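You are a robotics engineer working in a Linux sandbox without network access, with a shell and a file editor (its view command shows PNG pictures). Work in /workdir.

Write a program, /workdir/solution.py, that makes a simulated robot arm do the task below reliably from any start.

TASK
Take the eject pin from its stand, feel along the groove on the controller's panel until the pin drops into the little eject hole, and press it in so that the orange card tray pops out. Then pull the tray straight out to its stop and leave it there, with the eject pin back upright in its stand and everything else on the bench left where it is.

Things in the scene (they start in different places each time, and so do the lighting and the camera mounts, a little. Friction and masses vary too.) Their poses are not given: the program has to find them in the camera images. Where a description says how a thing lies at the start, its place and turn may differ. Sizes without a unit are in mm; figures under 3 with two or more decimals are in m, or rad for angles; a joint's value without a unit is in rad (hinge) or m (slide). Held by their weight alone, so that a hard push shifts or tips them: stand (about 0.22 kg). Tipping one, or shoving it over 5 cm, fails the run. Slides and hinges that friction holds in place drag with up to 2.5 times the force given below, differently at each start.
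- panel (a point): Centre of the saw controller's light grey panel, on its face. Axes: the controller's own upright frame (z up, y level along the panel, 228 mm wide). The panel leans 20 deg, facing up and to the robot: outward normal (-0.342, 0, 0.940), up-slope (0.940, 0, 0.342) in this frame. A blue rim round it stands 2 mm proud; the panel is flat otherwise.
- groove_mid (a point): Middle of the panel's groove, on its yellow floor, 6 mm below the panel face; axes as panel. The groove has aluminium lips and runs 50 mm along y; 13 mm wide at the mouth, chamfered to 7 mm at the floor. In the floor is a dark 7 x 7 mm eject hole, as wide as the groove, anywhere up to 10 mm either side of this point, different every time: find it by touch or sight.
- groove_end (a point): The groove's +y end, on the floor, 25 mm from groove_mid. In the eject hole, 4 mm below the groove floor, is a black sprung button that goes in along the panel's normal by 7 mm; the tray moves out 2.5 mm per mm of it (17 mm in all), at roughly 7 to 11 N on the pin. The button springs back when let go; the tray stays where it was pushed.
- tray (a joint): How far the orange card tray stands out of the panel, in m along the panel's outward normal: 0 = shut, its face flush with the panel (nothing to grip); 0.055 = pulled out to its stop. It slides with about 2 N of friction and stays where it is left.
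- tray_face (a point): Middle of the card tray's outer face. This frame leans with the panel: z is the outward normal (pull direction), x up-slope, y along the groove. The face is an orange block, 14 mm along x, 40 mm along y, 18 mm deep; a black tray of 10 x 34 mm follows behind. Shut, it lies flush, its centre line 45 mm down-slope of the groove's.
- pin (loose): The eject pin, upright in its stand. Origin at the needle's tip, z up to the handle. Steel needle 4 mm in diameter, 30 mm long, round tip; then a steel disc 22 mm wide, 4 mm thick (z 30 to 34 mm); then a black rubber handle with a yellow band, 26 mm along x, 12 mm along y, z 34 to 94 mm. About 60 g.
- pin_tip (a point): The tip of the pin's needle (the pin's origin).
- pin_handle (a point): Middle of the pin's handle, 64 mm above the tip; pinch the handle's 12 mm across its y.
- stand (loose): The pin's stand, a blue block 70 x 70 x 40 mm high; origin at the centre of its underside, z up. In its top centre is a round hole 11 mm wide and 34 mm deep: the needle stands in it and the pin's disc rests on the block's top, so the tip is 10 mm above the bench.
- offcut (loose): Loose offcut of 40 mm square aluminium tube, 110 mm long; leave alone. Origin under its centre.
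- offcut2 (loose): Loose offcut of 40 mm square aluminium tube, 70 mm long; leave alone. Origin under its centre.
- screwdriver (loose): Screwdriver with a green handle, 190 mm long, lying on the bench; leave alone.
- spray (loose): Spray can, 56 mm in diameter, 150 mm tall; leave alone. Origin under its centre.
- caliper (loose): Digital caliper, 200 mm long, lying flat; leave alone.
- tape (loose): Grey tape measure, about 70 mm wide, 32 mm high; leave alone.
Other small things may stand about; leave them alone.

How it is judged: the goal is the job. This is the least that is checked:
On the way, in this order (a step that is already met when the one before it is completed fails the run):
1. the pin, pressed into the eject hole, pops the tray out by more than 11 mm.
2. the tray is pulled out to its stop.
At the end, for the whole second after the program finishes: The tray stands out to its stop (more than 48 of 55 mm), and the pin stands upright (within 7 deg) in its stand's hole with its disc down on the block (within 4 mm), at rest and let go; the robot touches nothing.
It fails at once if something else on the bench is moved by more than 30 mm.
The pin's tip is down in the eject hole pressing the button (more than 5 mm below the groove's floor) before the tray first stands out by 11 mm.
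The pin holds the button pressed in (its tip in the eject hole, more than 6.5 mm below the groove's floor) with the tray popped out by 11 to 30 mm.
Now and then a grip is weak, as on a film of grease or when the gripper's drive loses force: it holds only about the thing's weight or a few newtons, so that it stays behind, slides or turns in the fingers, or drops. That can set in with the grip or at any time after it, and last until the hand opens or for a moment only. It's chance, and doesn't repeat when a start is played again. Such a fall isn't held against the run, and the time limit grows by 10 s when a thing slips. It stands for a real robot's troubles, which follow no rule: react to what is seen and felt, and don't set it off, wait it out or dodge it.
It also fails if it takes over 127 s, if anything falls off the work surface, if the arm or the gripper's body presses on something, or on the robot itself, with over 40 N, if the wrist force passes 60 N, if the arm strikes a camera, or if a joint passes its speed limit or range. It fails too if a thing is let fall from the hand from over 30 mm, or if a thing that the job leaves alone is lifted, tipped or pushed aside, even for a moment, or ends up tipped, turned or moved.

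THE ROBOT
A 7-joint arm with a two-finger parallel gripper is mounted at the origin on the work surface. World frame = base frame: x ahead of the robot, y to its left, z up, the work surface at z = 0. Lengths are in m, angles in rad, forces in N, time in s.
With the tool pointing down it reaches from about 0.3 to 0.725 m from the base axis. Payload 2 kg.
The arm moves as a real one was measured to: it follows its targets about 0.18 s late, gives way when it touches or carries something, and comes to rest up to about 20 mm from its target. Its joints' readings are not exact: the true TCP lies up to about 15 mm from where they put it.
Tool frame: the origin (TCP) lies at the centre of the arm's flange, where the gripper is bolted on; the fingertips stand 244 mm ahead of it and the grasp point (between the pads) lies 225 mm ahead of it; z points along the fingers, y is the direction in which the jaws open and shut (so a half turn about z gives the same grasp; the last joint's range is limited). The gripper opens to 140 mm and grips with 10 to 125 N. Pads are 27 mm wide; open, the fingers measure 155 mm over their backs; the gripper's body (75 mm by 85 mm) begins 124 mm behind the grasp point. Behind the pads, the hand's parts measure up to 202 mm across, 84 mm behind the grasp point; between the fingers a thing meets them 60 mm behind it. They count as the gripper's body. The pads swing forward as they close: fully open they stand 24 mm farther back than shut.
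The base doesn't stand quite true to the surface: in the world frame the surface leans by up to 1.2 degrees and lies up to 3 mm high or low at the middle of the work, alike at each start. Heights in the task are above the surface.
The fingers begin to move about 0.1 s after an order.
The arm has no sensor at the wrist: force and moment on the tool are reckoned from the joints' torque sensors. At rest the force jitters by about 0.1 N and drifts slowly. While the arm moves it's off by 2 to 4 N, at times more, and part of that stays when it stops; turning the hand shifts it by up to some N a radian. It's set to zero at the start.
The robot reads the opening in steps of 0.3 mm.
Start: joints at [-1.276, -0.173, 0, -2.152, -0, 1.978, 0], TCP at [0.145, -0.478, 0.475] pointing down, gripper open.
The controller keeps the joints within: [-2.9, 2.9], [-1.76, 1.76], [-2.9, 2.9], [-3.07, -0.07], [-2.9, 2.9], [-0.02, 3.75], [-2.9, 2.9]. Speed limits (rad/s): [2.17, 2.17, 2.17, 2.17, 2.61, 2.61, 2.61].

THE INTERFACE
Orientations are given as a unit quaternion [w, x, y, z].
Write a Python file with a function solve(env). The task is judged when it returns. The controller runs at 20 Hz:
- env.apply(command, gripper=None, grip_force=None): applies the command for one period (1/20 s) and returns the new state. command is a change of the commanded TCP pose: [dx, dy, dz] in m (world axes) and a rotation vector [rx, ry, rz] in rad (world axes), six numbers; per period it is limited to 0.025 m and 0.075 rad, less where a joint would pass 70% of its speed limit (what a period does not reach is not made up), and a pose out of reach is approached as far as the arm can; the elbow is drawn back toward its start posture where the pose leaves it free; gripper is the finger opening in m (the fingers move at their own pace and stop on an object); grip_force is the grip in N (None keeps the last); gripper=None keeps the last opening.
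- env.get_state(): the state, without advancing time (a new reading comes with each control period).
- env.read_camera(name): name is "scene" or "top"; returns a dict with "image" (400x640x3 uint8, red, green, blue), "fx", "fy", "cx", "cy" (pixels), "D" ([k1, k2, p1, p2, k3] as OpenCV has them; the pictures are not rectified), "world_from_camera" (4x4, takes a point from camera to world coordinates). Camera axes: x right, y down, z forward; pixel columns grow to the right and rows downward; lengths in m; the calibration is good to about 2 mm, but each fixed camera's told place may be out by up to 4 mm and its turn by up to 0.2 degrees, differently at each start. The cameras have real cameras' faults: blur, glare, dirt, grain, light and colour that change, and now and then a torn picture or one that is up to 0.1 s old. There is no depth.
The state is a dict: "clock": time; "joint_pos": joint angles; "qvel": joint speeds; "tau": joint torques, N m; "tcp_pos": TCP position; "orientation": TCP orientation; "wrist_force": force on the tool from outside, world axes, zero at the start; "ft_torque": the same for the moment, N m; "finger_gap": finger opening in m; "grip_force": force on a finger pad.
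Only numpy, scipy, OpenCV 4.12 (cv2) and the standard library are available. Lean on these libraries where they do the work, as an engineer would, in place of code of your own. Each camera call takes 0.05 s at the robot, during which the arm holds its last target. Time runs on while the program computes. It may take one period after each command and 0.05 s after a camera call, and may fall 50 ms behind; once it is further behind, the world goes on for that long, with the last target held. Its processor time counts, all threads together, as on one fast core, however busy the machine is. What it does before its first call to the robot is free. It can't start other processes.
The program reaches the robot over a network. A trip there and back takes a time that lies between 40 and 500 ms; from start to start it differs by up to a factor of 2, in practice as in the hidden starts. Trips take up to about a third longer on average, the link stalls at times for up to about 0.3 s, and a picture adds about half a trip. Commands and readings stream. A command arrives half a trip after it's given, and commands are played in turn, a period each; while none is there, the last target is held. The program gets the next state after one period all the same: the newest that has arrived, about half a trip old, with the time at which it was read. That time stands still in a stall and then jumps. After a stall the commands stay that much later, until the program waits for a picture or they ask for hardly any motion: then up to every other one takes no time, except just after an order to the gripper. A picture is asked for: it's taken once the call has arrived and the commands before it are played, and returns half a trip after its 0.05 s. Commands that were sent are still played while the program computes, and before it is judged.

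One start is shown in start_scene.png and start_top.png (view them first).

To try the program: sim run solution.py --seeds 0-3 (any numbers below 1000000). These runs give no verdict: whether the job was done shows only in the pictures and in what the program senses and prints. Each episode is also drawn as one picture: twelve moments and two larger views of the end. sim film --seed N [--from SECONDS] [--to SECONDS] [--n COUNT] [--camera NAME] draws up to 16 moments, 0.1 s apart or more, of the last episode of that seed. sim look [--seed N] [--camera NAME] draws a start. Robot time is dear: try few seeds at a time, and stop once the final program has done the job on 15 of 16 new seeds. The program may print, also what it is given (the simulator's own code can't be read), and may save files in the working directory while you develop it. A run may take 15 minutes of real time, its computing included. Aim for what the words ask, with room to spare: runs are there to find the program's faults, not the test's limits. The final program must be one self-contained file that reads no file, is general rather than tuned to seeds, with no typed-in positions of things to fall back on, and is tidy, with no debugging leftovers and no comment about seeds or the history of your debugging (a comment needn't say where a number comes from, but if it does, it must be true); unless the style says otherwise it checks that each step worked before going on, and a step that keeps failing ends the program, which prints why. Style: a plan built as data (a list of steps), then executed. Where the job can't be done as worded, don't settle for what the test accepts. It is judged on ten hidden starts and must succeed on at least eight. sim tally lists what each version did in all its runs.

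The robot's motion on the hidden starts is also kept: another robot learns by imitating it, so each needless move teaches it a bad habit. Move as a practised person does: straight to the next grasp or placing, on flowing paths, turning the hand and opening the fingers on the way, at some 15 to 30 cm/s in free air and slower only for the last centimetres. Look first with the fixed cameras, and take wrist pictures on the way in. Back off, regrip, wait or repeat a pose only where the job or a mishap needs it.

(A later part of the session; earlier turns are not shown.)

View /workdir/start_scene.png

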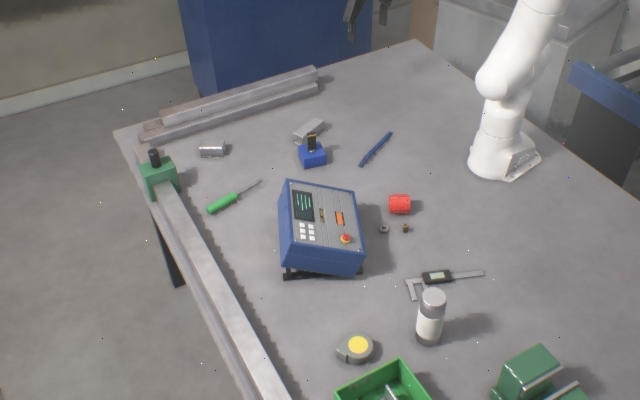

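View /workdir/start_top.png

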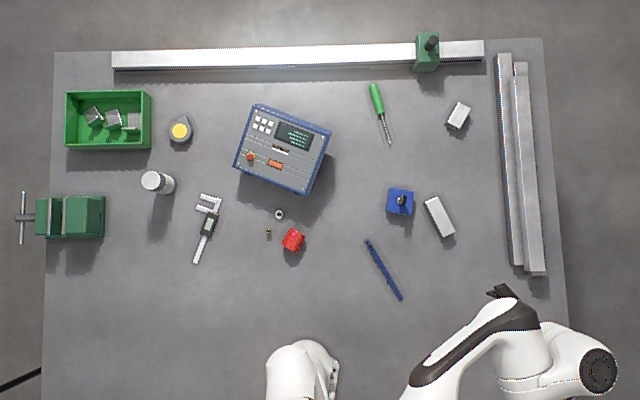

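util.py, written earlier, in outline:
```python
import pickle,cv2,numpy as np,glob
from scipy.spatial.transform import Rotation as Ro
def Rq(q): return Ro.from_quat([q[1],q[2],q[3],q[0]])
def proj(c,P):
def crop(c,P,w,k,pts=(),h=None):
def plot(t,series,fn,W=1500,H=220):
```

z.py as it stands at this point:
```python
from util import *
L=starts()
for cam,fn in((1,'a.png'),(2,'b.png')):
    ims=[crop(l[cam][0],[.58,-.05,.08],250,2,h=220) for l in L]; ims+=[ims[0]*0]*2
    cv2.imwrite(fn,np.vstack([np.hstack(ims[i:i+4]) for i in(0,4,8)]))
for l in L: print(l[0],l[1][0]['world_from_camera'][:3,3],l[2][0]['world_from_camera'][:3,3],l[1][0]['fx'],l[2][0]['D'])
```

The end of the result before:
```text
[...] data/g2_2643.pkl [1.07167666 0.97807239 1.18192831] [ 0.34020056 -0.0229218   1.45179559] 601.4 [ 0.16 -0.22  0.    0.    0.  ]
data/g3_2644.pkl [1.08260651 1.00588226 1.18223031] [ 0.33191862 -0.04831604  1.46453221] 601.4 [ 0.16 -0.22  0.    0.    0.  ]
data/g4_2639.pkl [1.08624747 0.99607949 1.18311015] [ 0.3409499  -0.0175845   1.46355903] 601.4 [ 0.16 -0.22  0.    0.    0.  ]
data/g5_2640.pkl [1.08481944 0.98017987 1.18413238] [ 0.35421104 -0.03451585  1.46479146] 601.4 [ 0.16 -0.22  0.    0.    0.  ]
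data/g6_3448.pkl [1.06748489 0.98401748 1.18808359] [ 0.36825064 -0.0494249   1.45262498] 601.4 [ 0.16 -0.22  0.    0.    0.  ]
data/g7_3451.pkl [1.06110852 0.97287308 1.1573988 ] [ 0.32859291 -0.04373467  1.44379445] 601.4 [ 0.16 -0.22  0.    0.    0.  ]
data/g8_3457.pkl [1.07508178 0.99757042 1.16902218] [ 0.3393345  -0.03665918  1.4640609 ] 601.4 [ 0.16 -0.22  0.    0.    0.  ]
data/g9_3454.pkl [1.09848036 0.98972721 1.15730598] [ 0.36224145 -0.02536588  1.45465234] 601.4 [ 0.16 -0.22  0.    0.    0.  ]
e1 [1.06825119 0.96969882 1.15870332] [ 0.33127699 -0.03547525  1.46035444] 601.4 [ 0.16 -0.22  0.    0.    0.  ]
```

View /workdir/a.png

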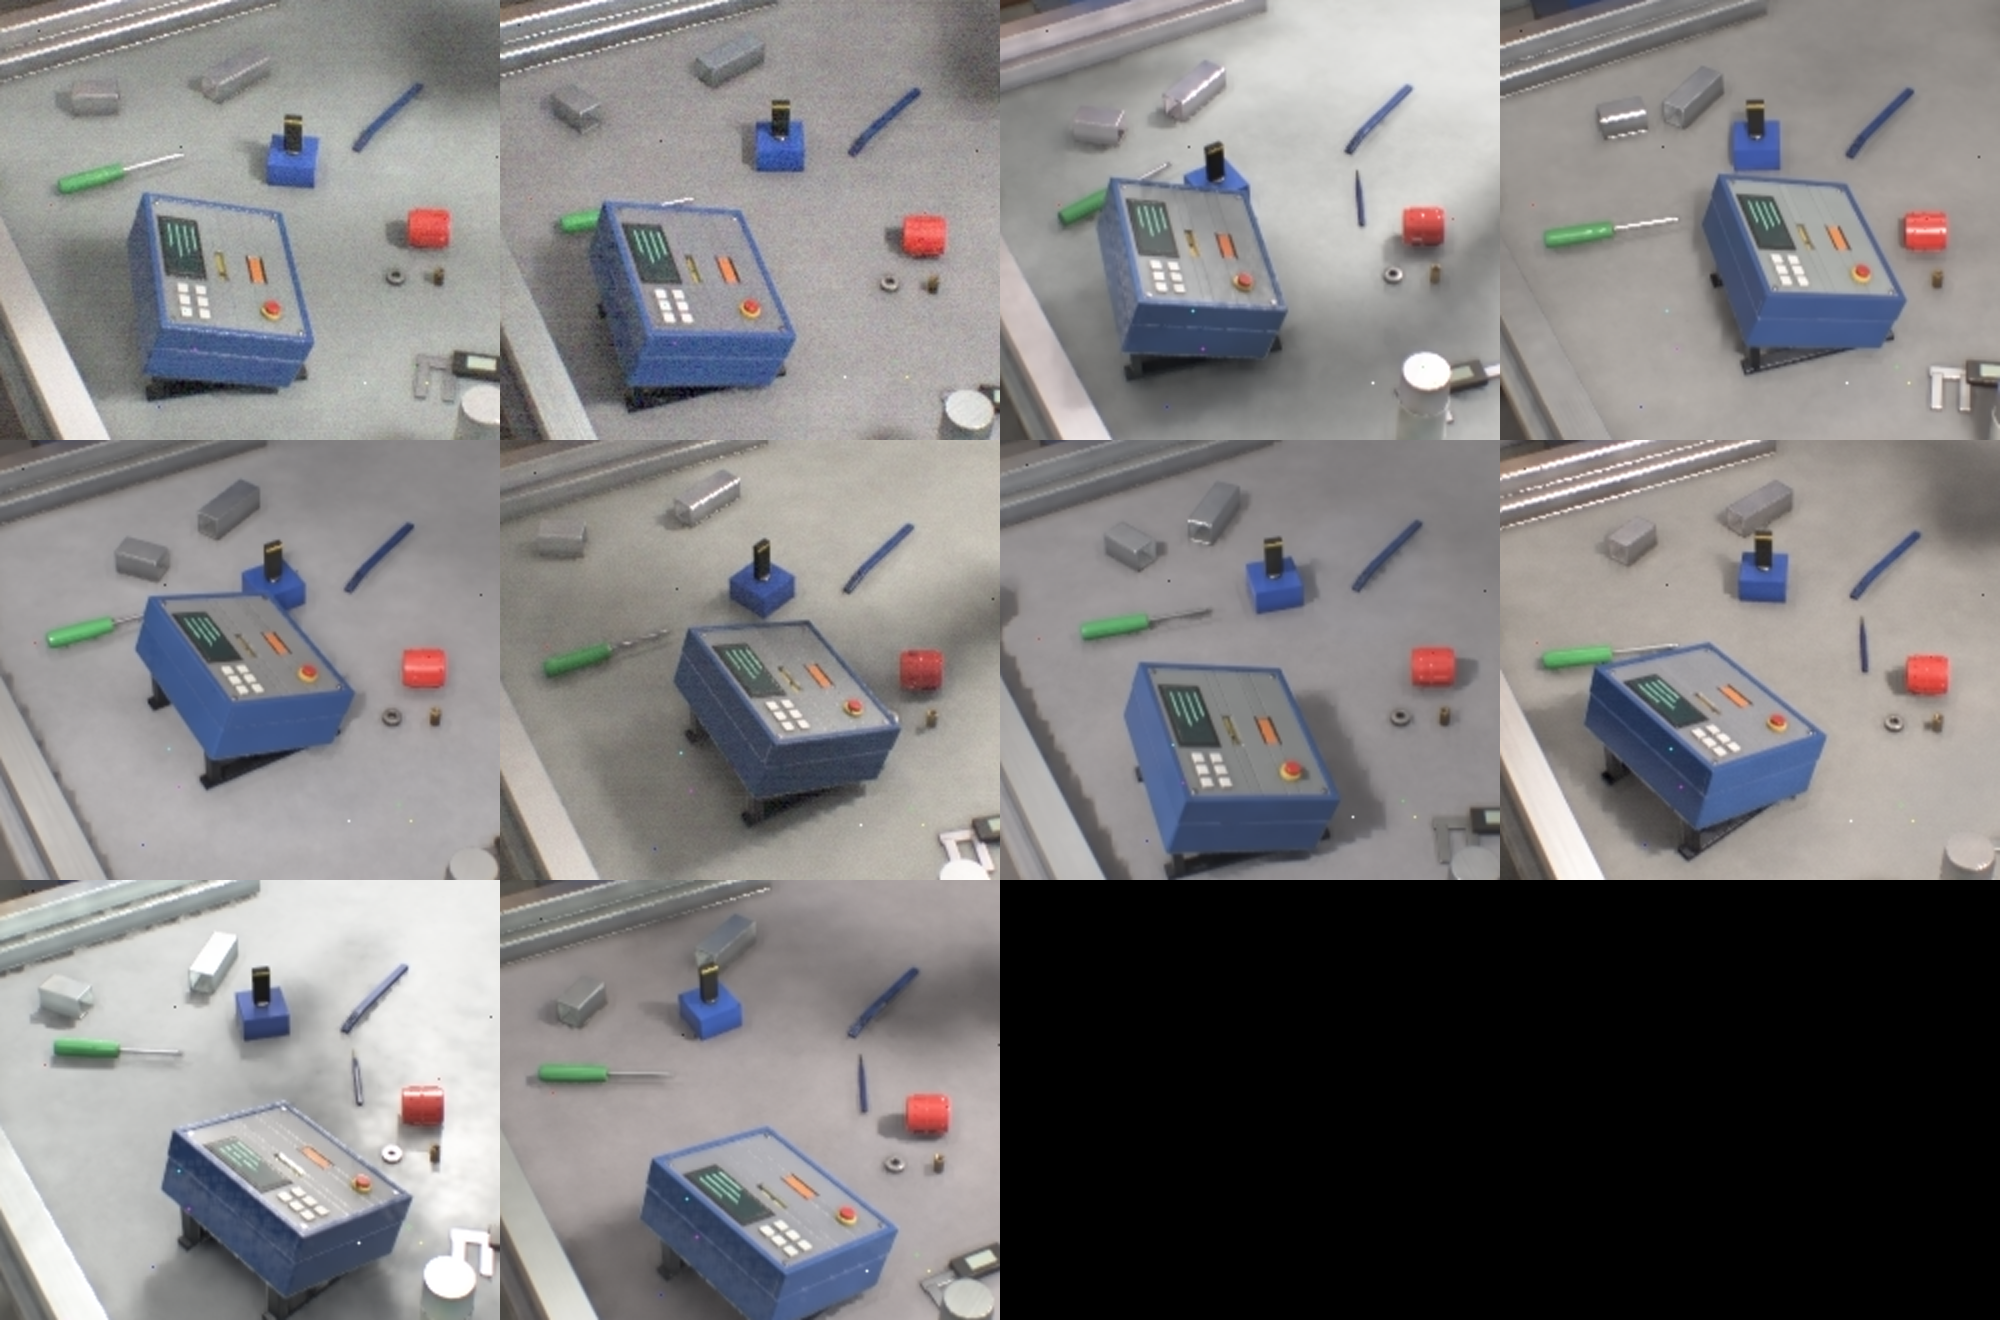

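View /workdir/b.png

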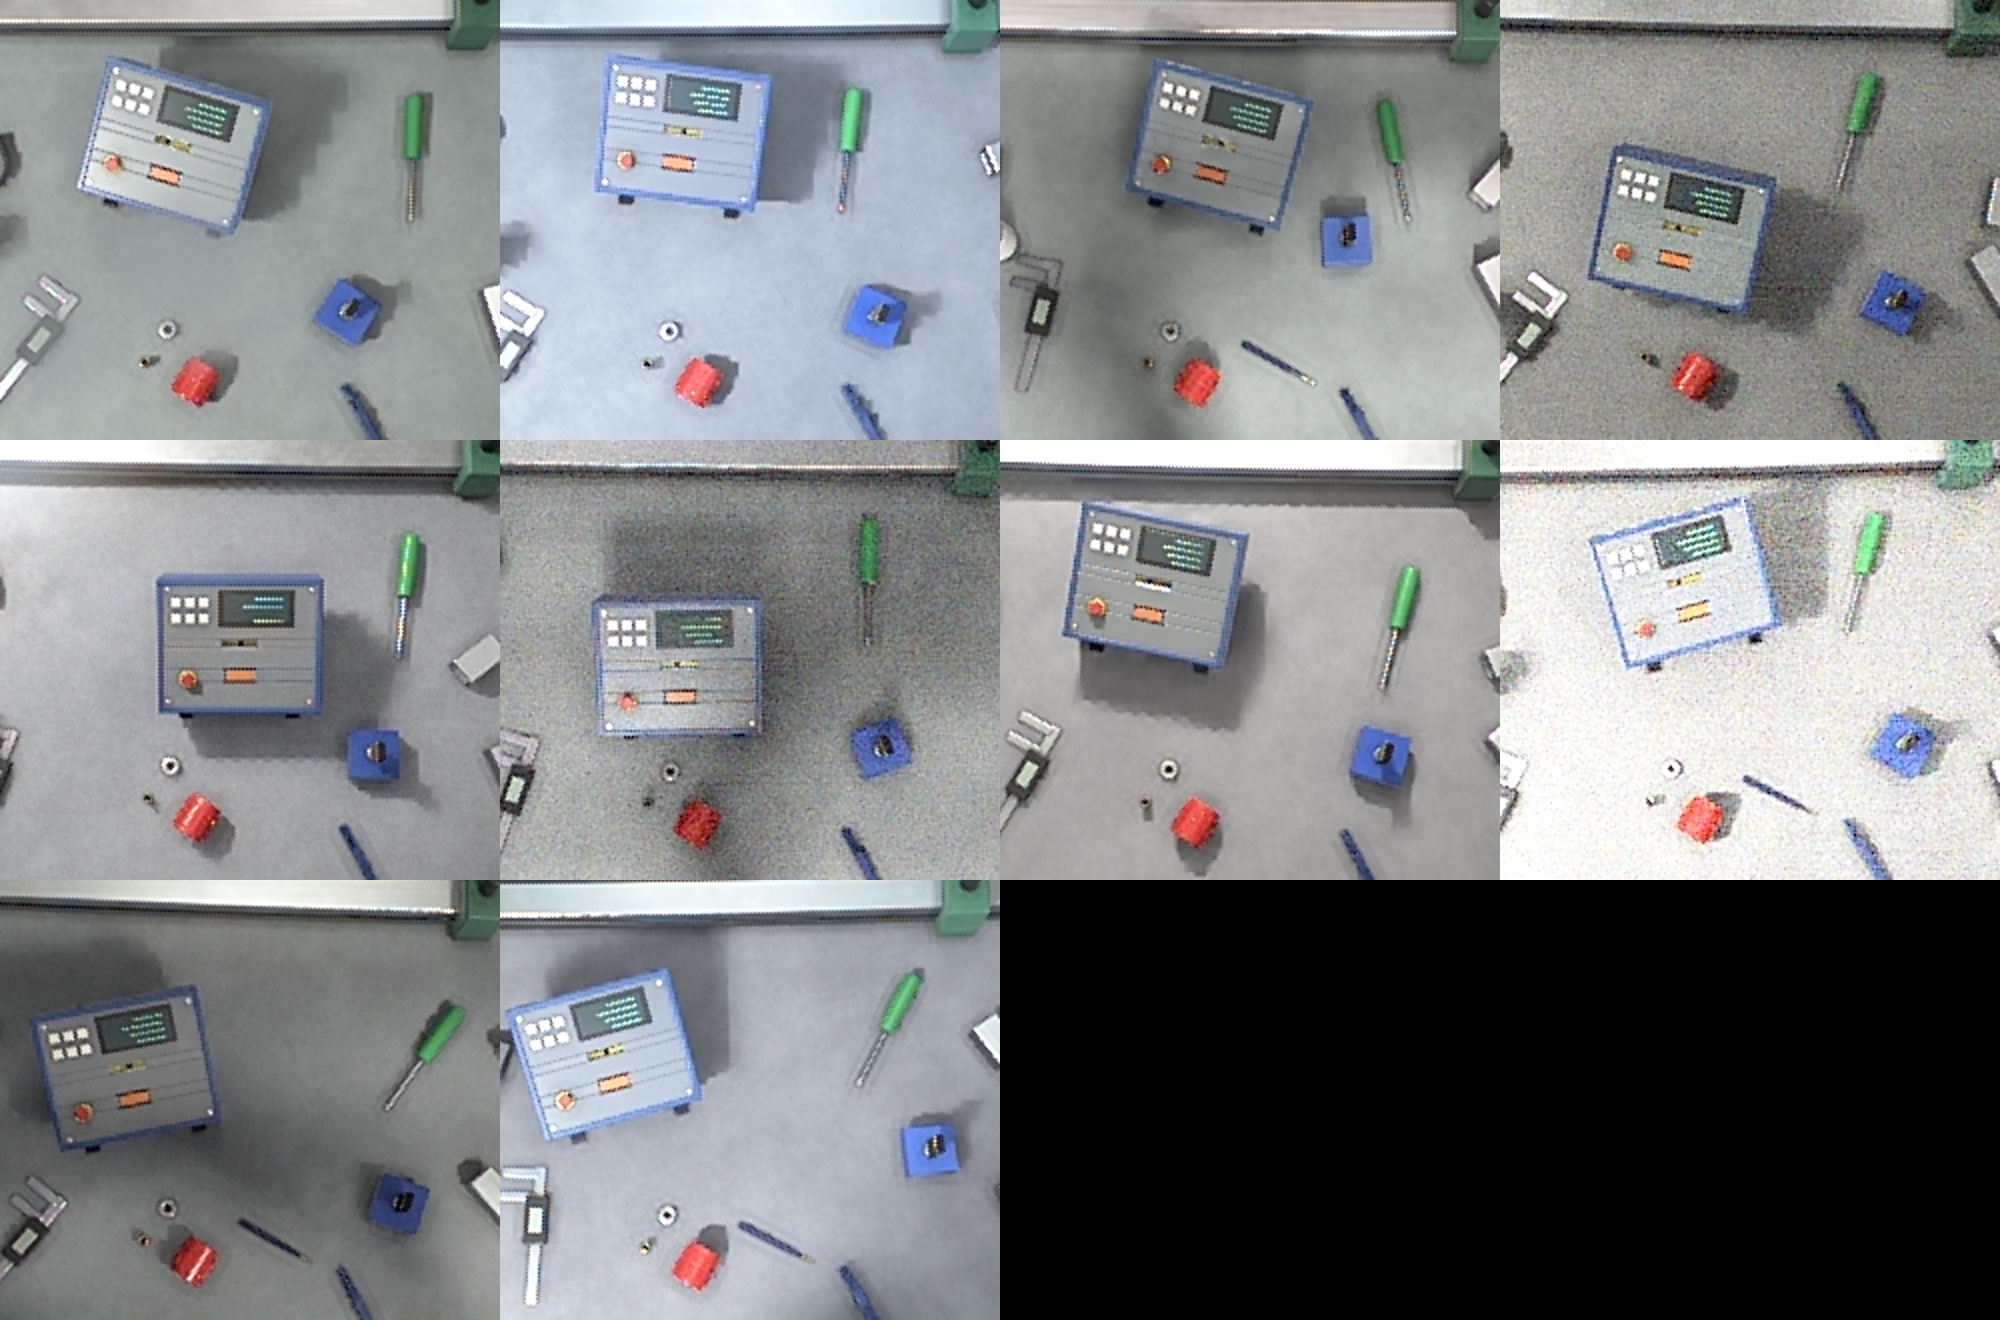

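```bash
cd /workdir; cat >> util.py <<'E'
DH=[(0,.333,0),(0,0,-1),(0,.316,1),(.0825,0,1),(-.0825,.384,-1),(0,0,1),(.088,.107,1)]
def fk(q):
    T=np.eye(4);ax=[];o=[]
    for (a,d,s),t in zip(DH,q):
        ca=1-abs(s);c,n=np.cos(t),np.sin(t)
        T=T@np.array([[c,-n,0,a],[n*ca,c*ca,-s,-s*d],[n*s,c*s,ca,ca*d],[0,0,0,1]])
        ax.append(T[:3,2]);o.append(T[:3,3])
    ax=np.array(ax);o=np.array(o)
    return T[:3,3],T[:3,:3],np.vstack([np.cross(ax,T[:3,3]-o).T,ax.T])
E
cat > z.py <<'E'
from util import *
np.set_printoptions(precision=4,suppress=True,linewidth=150)
log,pics=pickle.load(open('data/e1_1.pkl','rb'))
q=np.array([l[2]['joint_pos'] for l in log]);t=np.array([l[2]['clock'] for l in log])
print(max(np.abs(fk(l[2]['joint_pos'])[0]-l[2]['tcp_pos']).max() for l in log), fk(q[0])[1]-Rq(log[0][2]['orientation']).as_matrix())
q0=np.array([-1.276,-0.173,0,-2.152,0,1.978,0]);qd=[];x=q0.copy()
for l in log:
    for k in range(4):
        p,R,J=fk(x);e=np.r_[l[0]-p,(Ro.from_quat(l[1])*Ro.from_matrix(R).inv()).as_rotvec()];Ji=np.linalg.pinv(J)
        x=x+Ji@e+(k==0)*.05*(np.eye(7)-Ji@J)@(q0-x)
    qd.append(x)
qd=np.array(qd);i=np.arange(len(t))*.05
e=(np.roll(qd,6,0)-q)*1e3
plot(i,[('q',q*57.3),('qd',qd*57.3),('e1,3',np.clip(e[:,[0,2]],-80,80)),('e2,4',np.clip(e[:,[1,3]],-50,50)),('e567',np.clip(e[:,4:],-50,50)),('v',np.clip([l[2]['qvel']*1e3 for l in log],-100,100))],'a.png')
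E
python3 z.py
```

View /workdir/a.png

```text
3.399989953484228e-05 [[ 0.  0. -0.]
 [-0.  0. -0.]
 [ 0.  0.  0.]]
```

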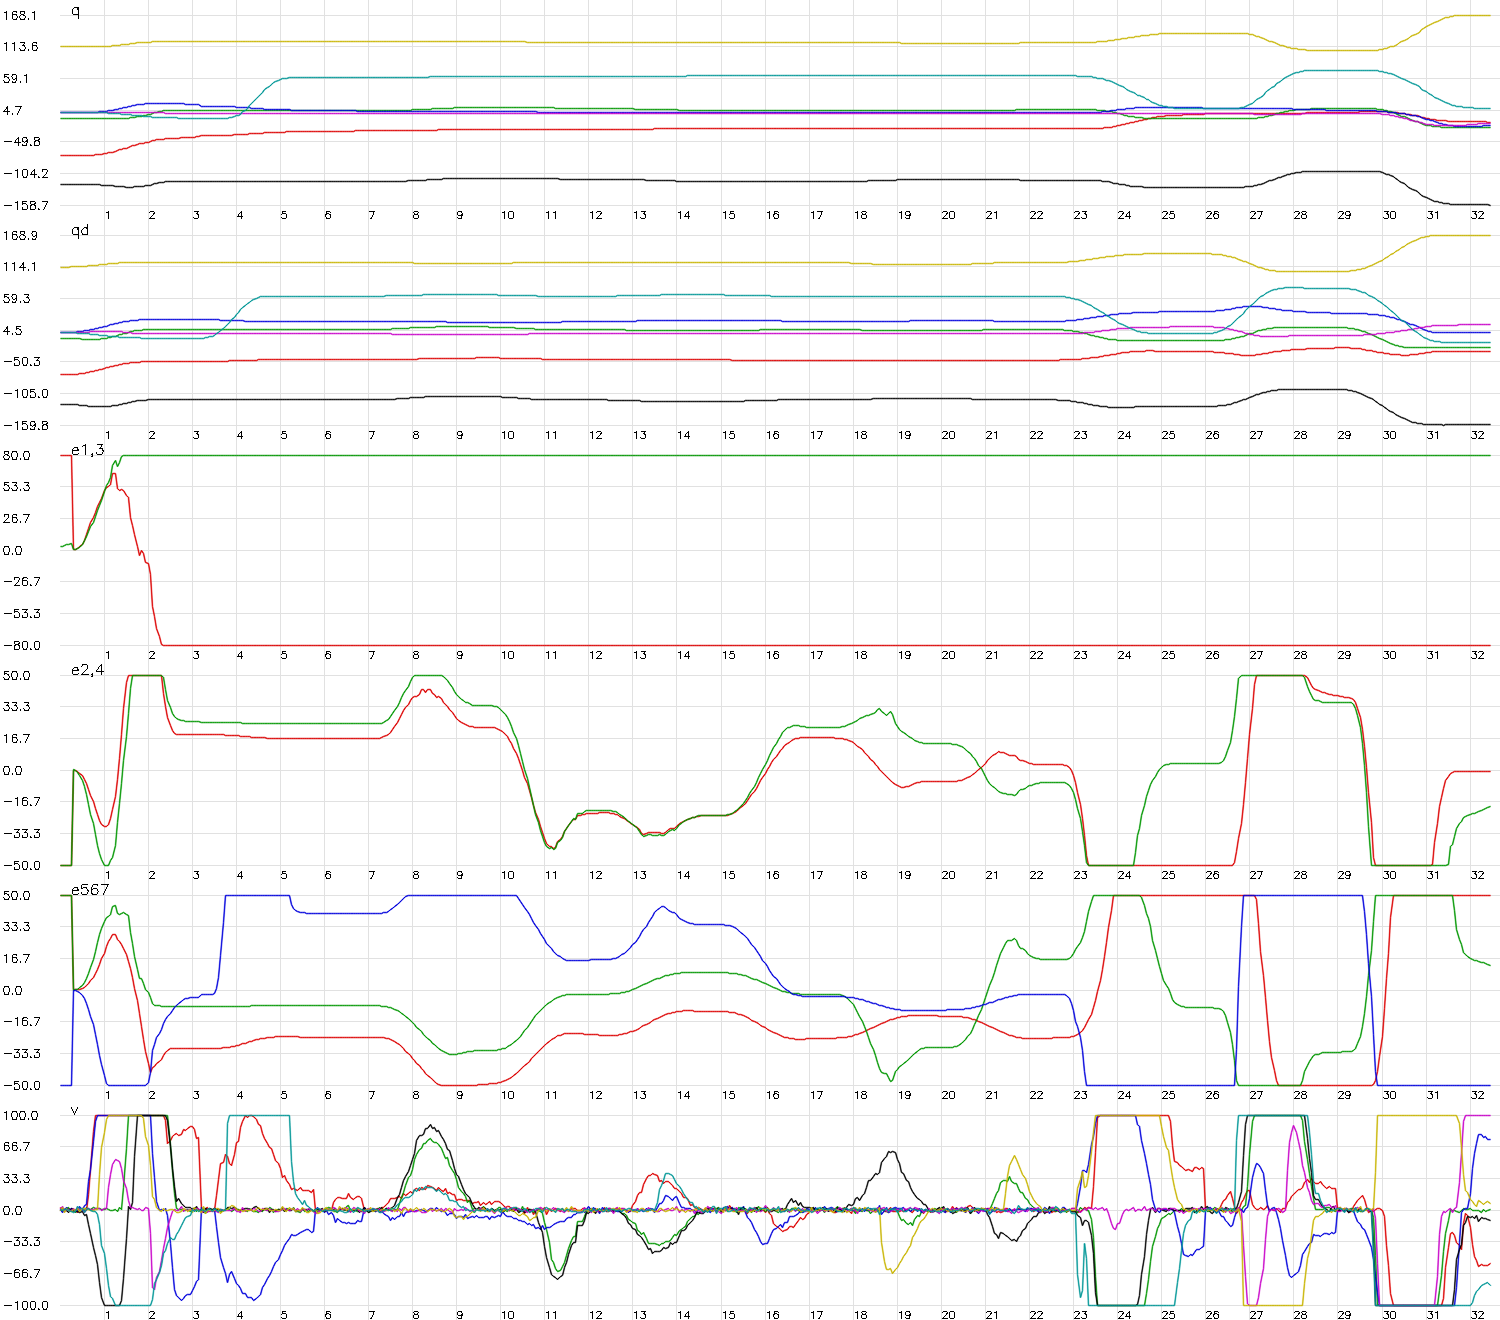

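```bash
cd /workdir; cat > ident.py <<'E'
from util import *
from scipy.optimize import least_squares
np.set_printoptions(precision=3,suppress=True,linewidth=150)
log,pics=pickle.load(open('data/e1_1.pkl','rb'))
q=np.array([l[2]['joint_pos'] for l in log]);t=np.array([l[2]['clock'] for l in log]);v=np.array([l[2]['qvel'] for l in log])
q0=np.array([-1.276,-0.173,0,-2.152,0,1.978,0])
def ik(kn):
    qd=[];x=q0.copy()
    for l in log:
        for k in range(3):
            p,R,J=fk(x);e=np.r_[l[0]-p,(Ro.from_quat(l[1])*Ro.from_matrix(R).inv()).as_rotvec()];Ji=np.linalg.pinv(J)
            x=x+Ji@e+(k==0)*kn*(np.eye(7)-Ji@J)[:,2]*(-x[2])
        qd.append(x)
    return np.array(qd)
for kn in(.02,.04,.05,.06,.08,.1,.15): print(kn,np.std((np.roll(ik(kn),9,0)-q)[10:,2]))
# command times
tc=np.zeros(len(t));b=[p['i'] for p in pics]
for a,c,p in zip(b[:-1],b[1:],pics): tc[a:c]=np.median(t[a:c]-np.arange(c-a)*.05)+np.arange(c-a)*.05
Js=np.array([fk(x)[2] for x in q])
cache={}
def model(x):
    kn,dl=x[:2]
    if kn not in cache: cache[kn]=ik(kn)
    qd=cache[kn]; e=np.array([np.interp(t-dl,tc,qd[:,j]) for j in range(7)]).T-q
    Kq=np.array([40,30,50,25,35,25,10])*x[2]; Kx=np.repeat([x[3],15*x[4]],3)
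    T=e*Kq+np.einsum('nij,ni->nj',Js,Kx*np.einsum('nij,nj->ni',Js,e))
    Dm=v*x[5:12]+np.einsum('nij,ni->nj',Js,np.repeat(x[12:14],3)*np.einsum('nij,nj->ni',Js,v))
    return T-Dm
m=(abs(v)>.012)&(abs(v).max(1)<.25)[:,None]
def res(x): return ((model(x)-np.sign(v)*x[14:21]-x[21:28]))[m]
x0=np.r_[.05,.3,1,750,1,4,6,5,5,3,2,1,37,2,np.ones(7),np.zeros(7)]
f=lambda x:np.r_[res(x),(x[2]-1)*100,(x[5:14]/x0[5:14]-1)*.5]
r=least_squares(f,x0,x_scale=np.maximum(abs(x0),.1),loss='soft_l1',f_scale=.2);x=r.x
print(x[:5],x[5:14],x[14:21],x[21:],res(x).std(),m.sum(0),sep='\n')
T=model(x);i=np.arange(len(t))*.05
plot(i,[('j%d'%(j+1),np.c_[np.clip(T[:,j],-3,3),np.clip(v[:,j]*30,-1,1)]) for j in range(7)],'a.png',H=190)
E
python3 ident.py
```

View /workdir/a.png

```text
0.02 0.02112202241144076
0.04 0.01469088270503471
0.05 0.022108303057117012
0.06 0.028940447272333896
0.08 0.03989744310306838
0.1 0.04818849897335452
0.15 0.062418728455863916
[  0.037   0.45    0.997 144.229   0.143]
[-0.553  4.482  5.072  4.162 -5.908  1.432  0.492 -2.929  0.689]
[0.369 0.744 0.479 0.71  0.392 0.489 0.186]
[ 0.428 -0.631 -0.242  0.389 -0.476 -0.151  0.029]
0.2607874291553999
[172 105 154 166  25  58 102]
```

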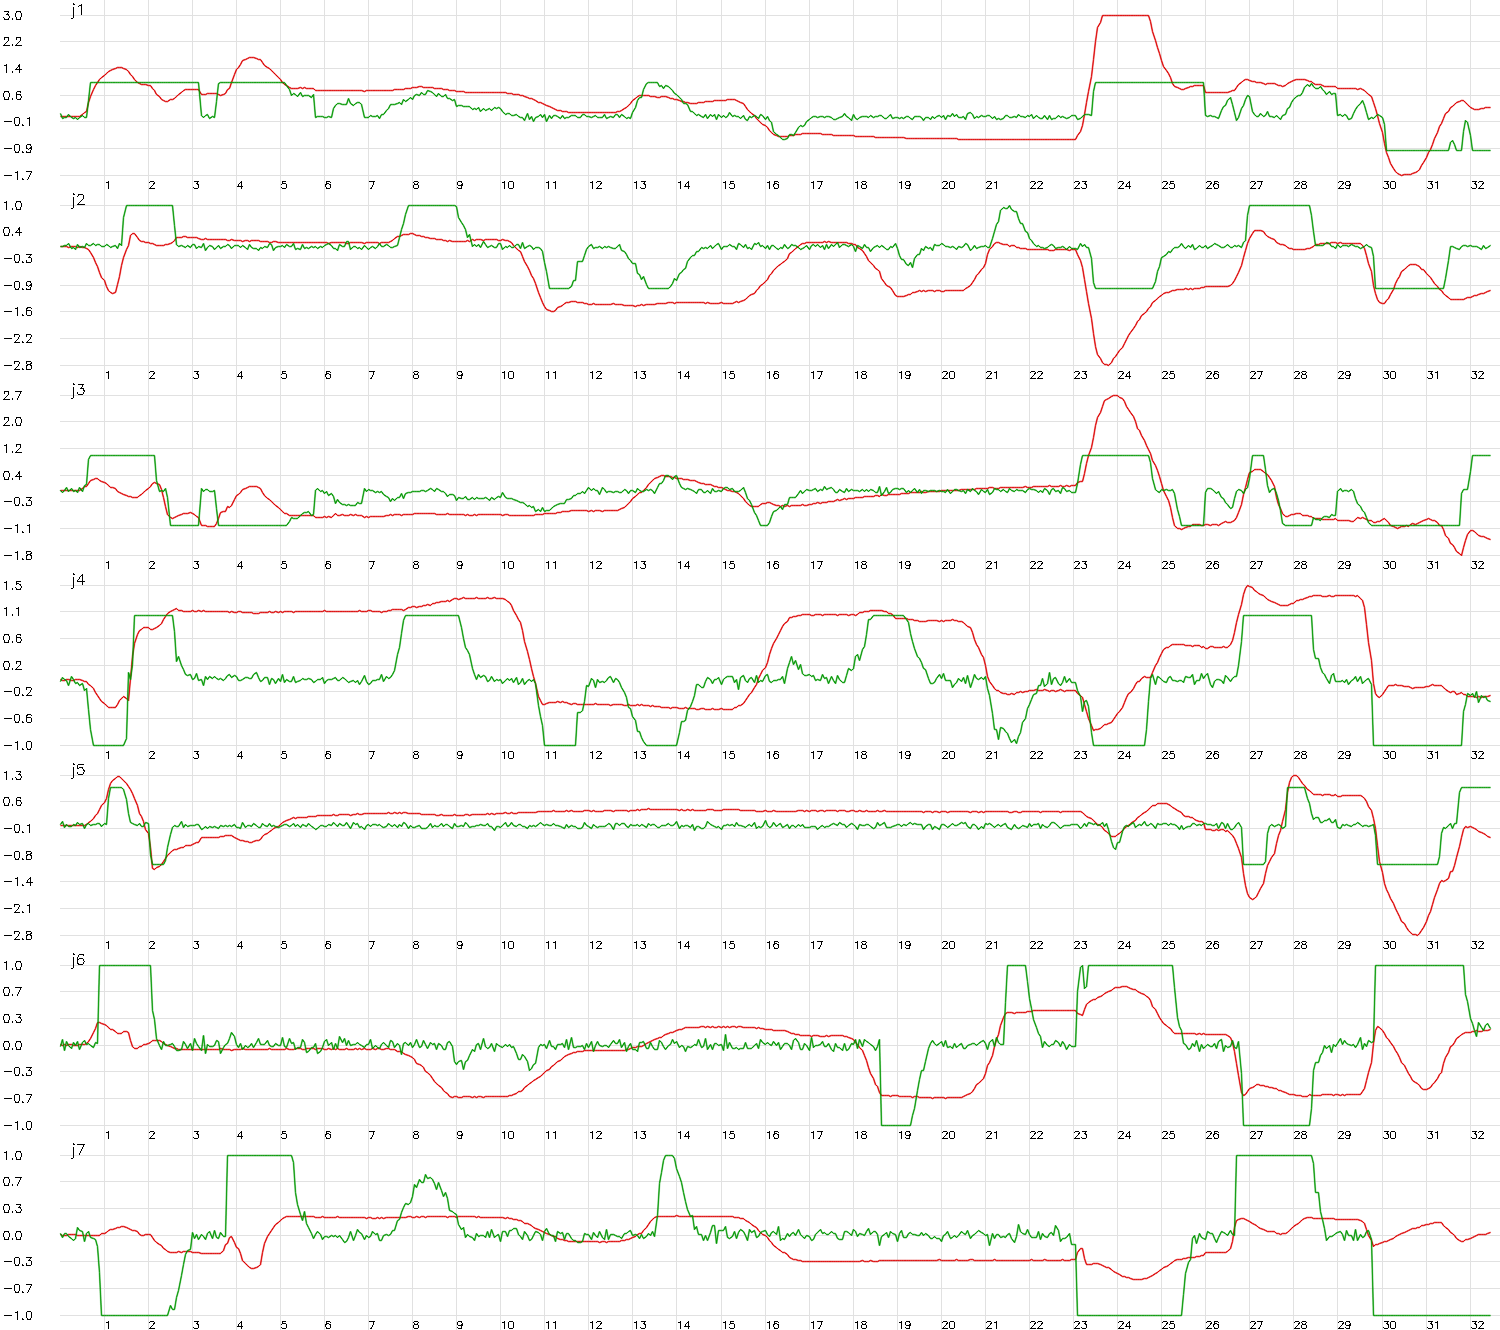

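```bash
cd /workdir; which gcc cc; cat > ident2.py <<'E'
from util import *
from scipy.optimize import least_squares
from multiprocessing import Pool
np.set_printoptions(precision=3,suppress=True,linewidth=150)
log,pics=pickle.load(open('data/e1_1.pkl','rb'))
q=np.array([l[2]['joint_pos'] for l in log]);t=np.array([l[2]['clock'] for l in log])
q0=np.array([-1.276,-0.173,0,-2.152,0,1.978,0])
cache={}
def ik(kn):
    if kn in cache: return cache[kn]
    qd=[];x=q[0].copy()*0+log[0][2]['joint_pos']
    for l in log:
        for k in range(3):
            p,R,J=fk(x);e=np.r_[l[0]-p,(Ro.from_quat(l[1])*Ro.from_matrix(R).inv()).as_rotvec()];Ji=np.linalg.pinv(J)
            x=x+Ji@e+(k==0)*kn*(np.eye(7)-Ji@J)[:,2]*(-x[2])
        qd.append(x)
    cache[kn]=np.array(qd); return cache[kn]
tc=np.zeros(len(t));b=[p['i'] for p in pics]
for a,c,p in zip(b[:-1],b[1:],pics): tc[a:c]=np.median(t[a:c]-np.arange(c-a)*.05)+np.arange(c-a)*.05
Js=np.array([fk(x)[2] for x in q]); ts=np.arange(t[0],t[-1],.05); idx=np.searchsorted(t,ts).clip(0,len(t)-1)
def sim(x):
    qd=ik(x[0]); u=np.array([np.interp(ts-x[1],tc,qd[:,j]) for j in range(7)]).T
    Kq=np.diag(np.array([40,30,50,25,35,25,10])*x[28:35]); Kx=np.repeat(x[3:5],3); y=q[0].copy(); v=np.zeros(7); out=[]; f=x[14:21]
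    for k in range(len(ts)):
        J=Js[idx[k]]; K=Kq+J.T@(Kx[:,None]*J); A=np.diag(x[5:12])+J.T@(np.repeat(x[12:14],3)[:,None]*J)+.05*K
        r=K@(u[k]-y)-x[21:28]
        for it in range(5):
            for j in range(7):
                g=r[j]-A[j]@v+A[j,j]*v[j]; v[j]=(g-f[j] if g>f[j] else g+f[j] if g<-f[j] else 0)/A[j,j]
        y=y+.05*v; out.append(y)
    out=np.array(out); return np.array([np.interp(t,ts,out[:,j]) for j in range(7)]).T
w=1/(1+np.abs(np.array([l[2]['qvel'] for l in log])).max(1)*15)
x0=np.r_[.035,.33,1,600,15,4,6,5,5,3,2,1,37,2,.8,1.2,.8,1.2,.5,.5,.4,np.zeros(7),np.ones(7)]
sc=np.r_[.02,.1,1,400,10,2,3,2,2,2,1,1,20,2,np.ones(7)*.7,np.ones(7)*.5,np.ones(7)*.1]
def f(x):
    e=sim(x)-q; c=np.einsum('nij,nj->ni',Js,e)*[1,1,1,.25,.25,.1]
    return np.r_[(np.c_[c,e[:,2]*.05]*w[:,None]*1e3).ravel(),(x-x0)/sc*1.5]
def jac(x):
    r=P.map(f,[x]+[x+np.eye(len(x))[i]*sc[i]*.02 for i in range(len(x))]); return (np.array(r[1:])-r[0]).T/(sc*.02)
P=Pool(4)
r=least_squares(f,x0,jac,x_scale=sc,loss='soft_l1',f_scale=.5,max_nfev=20);x=r.x
print(x[:5],x[5:14],x[14:21],x[21:28],x[28:],f(x).std(),sep='\n'); np.save('plant.npy',x)
e=sim(x)-q; c=np.einsum('nij,nj->ni',Js,e)
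plot(np.arange(len(t))*.05,[('p',np.clip(c[:,:3]*1e3,-5,5)),('r',np.clip(c[:,3:]*57,-1,1)),('q3',e[:,2]*1e3)],'a.png')
E
OMP_NUM_THREADS=1 OPENBLAS_NUM_THREADS=1 python3 ident2.py
```

View /workdir/a.png

```text
[  0.036   0.486   1.    394.257  15.043]
[ 0.137  3.405  0.896  3.823 -2.337 -0.62  -0.262 -2.552  1.559]
[0.76  1.116 0.674 0.97  1.02  0.547 0.499]
[-0.089 -1.287 -0.124  0.908  0.072 -0.006 -0.011]
[1.005 1.048 1.015 0.985 1.001 0.978 0.993]
0.2721695517558456
which: no gcc in (/usr/local/sbin:/usr/local/bin:/usr/sbin:/usr/bin:/sbin:/bin)
which: no cc in (/usr/local/sbin:/usr/local/bin:/usr/sbin:/usr/bin:/sbin:/bin)
/workdir/ident2.py:29: RuntimeWarning: overflow encountered in scalar subtract
  g=r[j]-A[j]@v+A[j,j]*v[j]; v[j]=(g-f[j] if g>f[j] else g+f[j] if g<-f[j] else 0)/A[j,j]
/workdir/ident2.py:29: RuntimeWarning: invalid value encountered in matmul
  g=r[j]-A[j]@v+A[j,j]*v[j]; v[j]=(g-f[j] if g>f[j] else g+f[j] if g<-f[j] else 0)/A[j,j]
/workdir/ident2.py:29: RuntimeWarning: invalid value encountered in scalar add
  g=r[j]-A[j]@v+A[j,j]*v[j]; v[j]=(g-f[j] if g>f[j] else g+f[j] if g<-f[j] else 0)/A[j,j]
/workdir/ident2.py:29: RuntimeWarning: overflow encountered in scalar divide
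  g=r[j]-A[j]@v+A[j,j]*v[j]; v[j]=(g-f[j] if g>f[j] else g+f[j] if g<-f[j] else 0)/A[j,j]
/workdir/ident2.py:26: RuntimeWarning: invalid value encountered in matmul
  r=K@(u[k]-y)-x[21:28]
/workdir/ident2.py:29: RuntimeWarning: invalid value encountered in scalar subtract
  g=r[j]-A[j]@v+A[j,j]*v[j]; v[j]=(g-f[j] if g>f[j] else g+f[j] if g<-f[j] else 0)/A[j,j]
```

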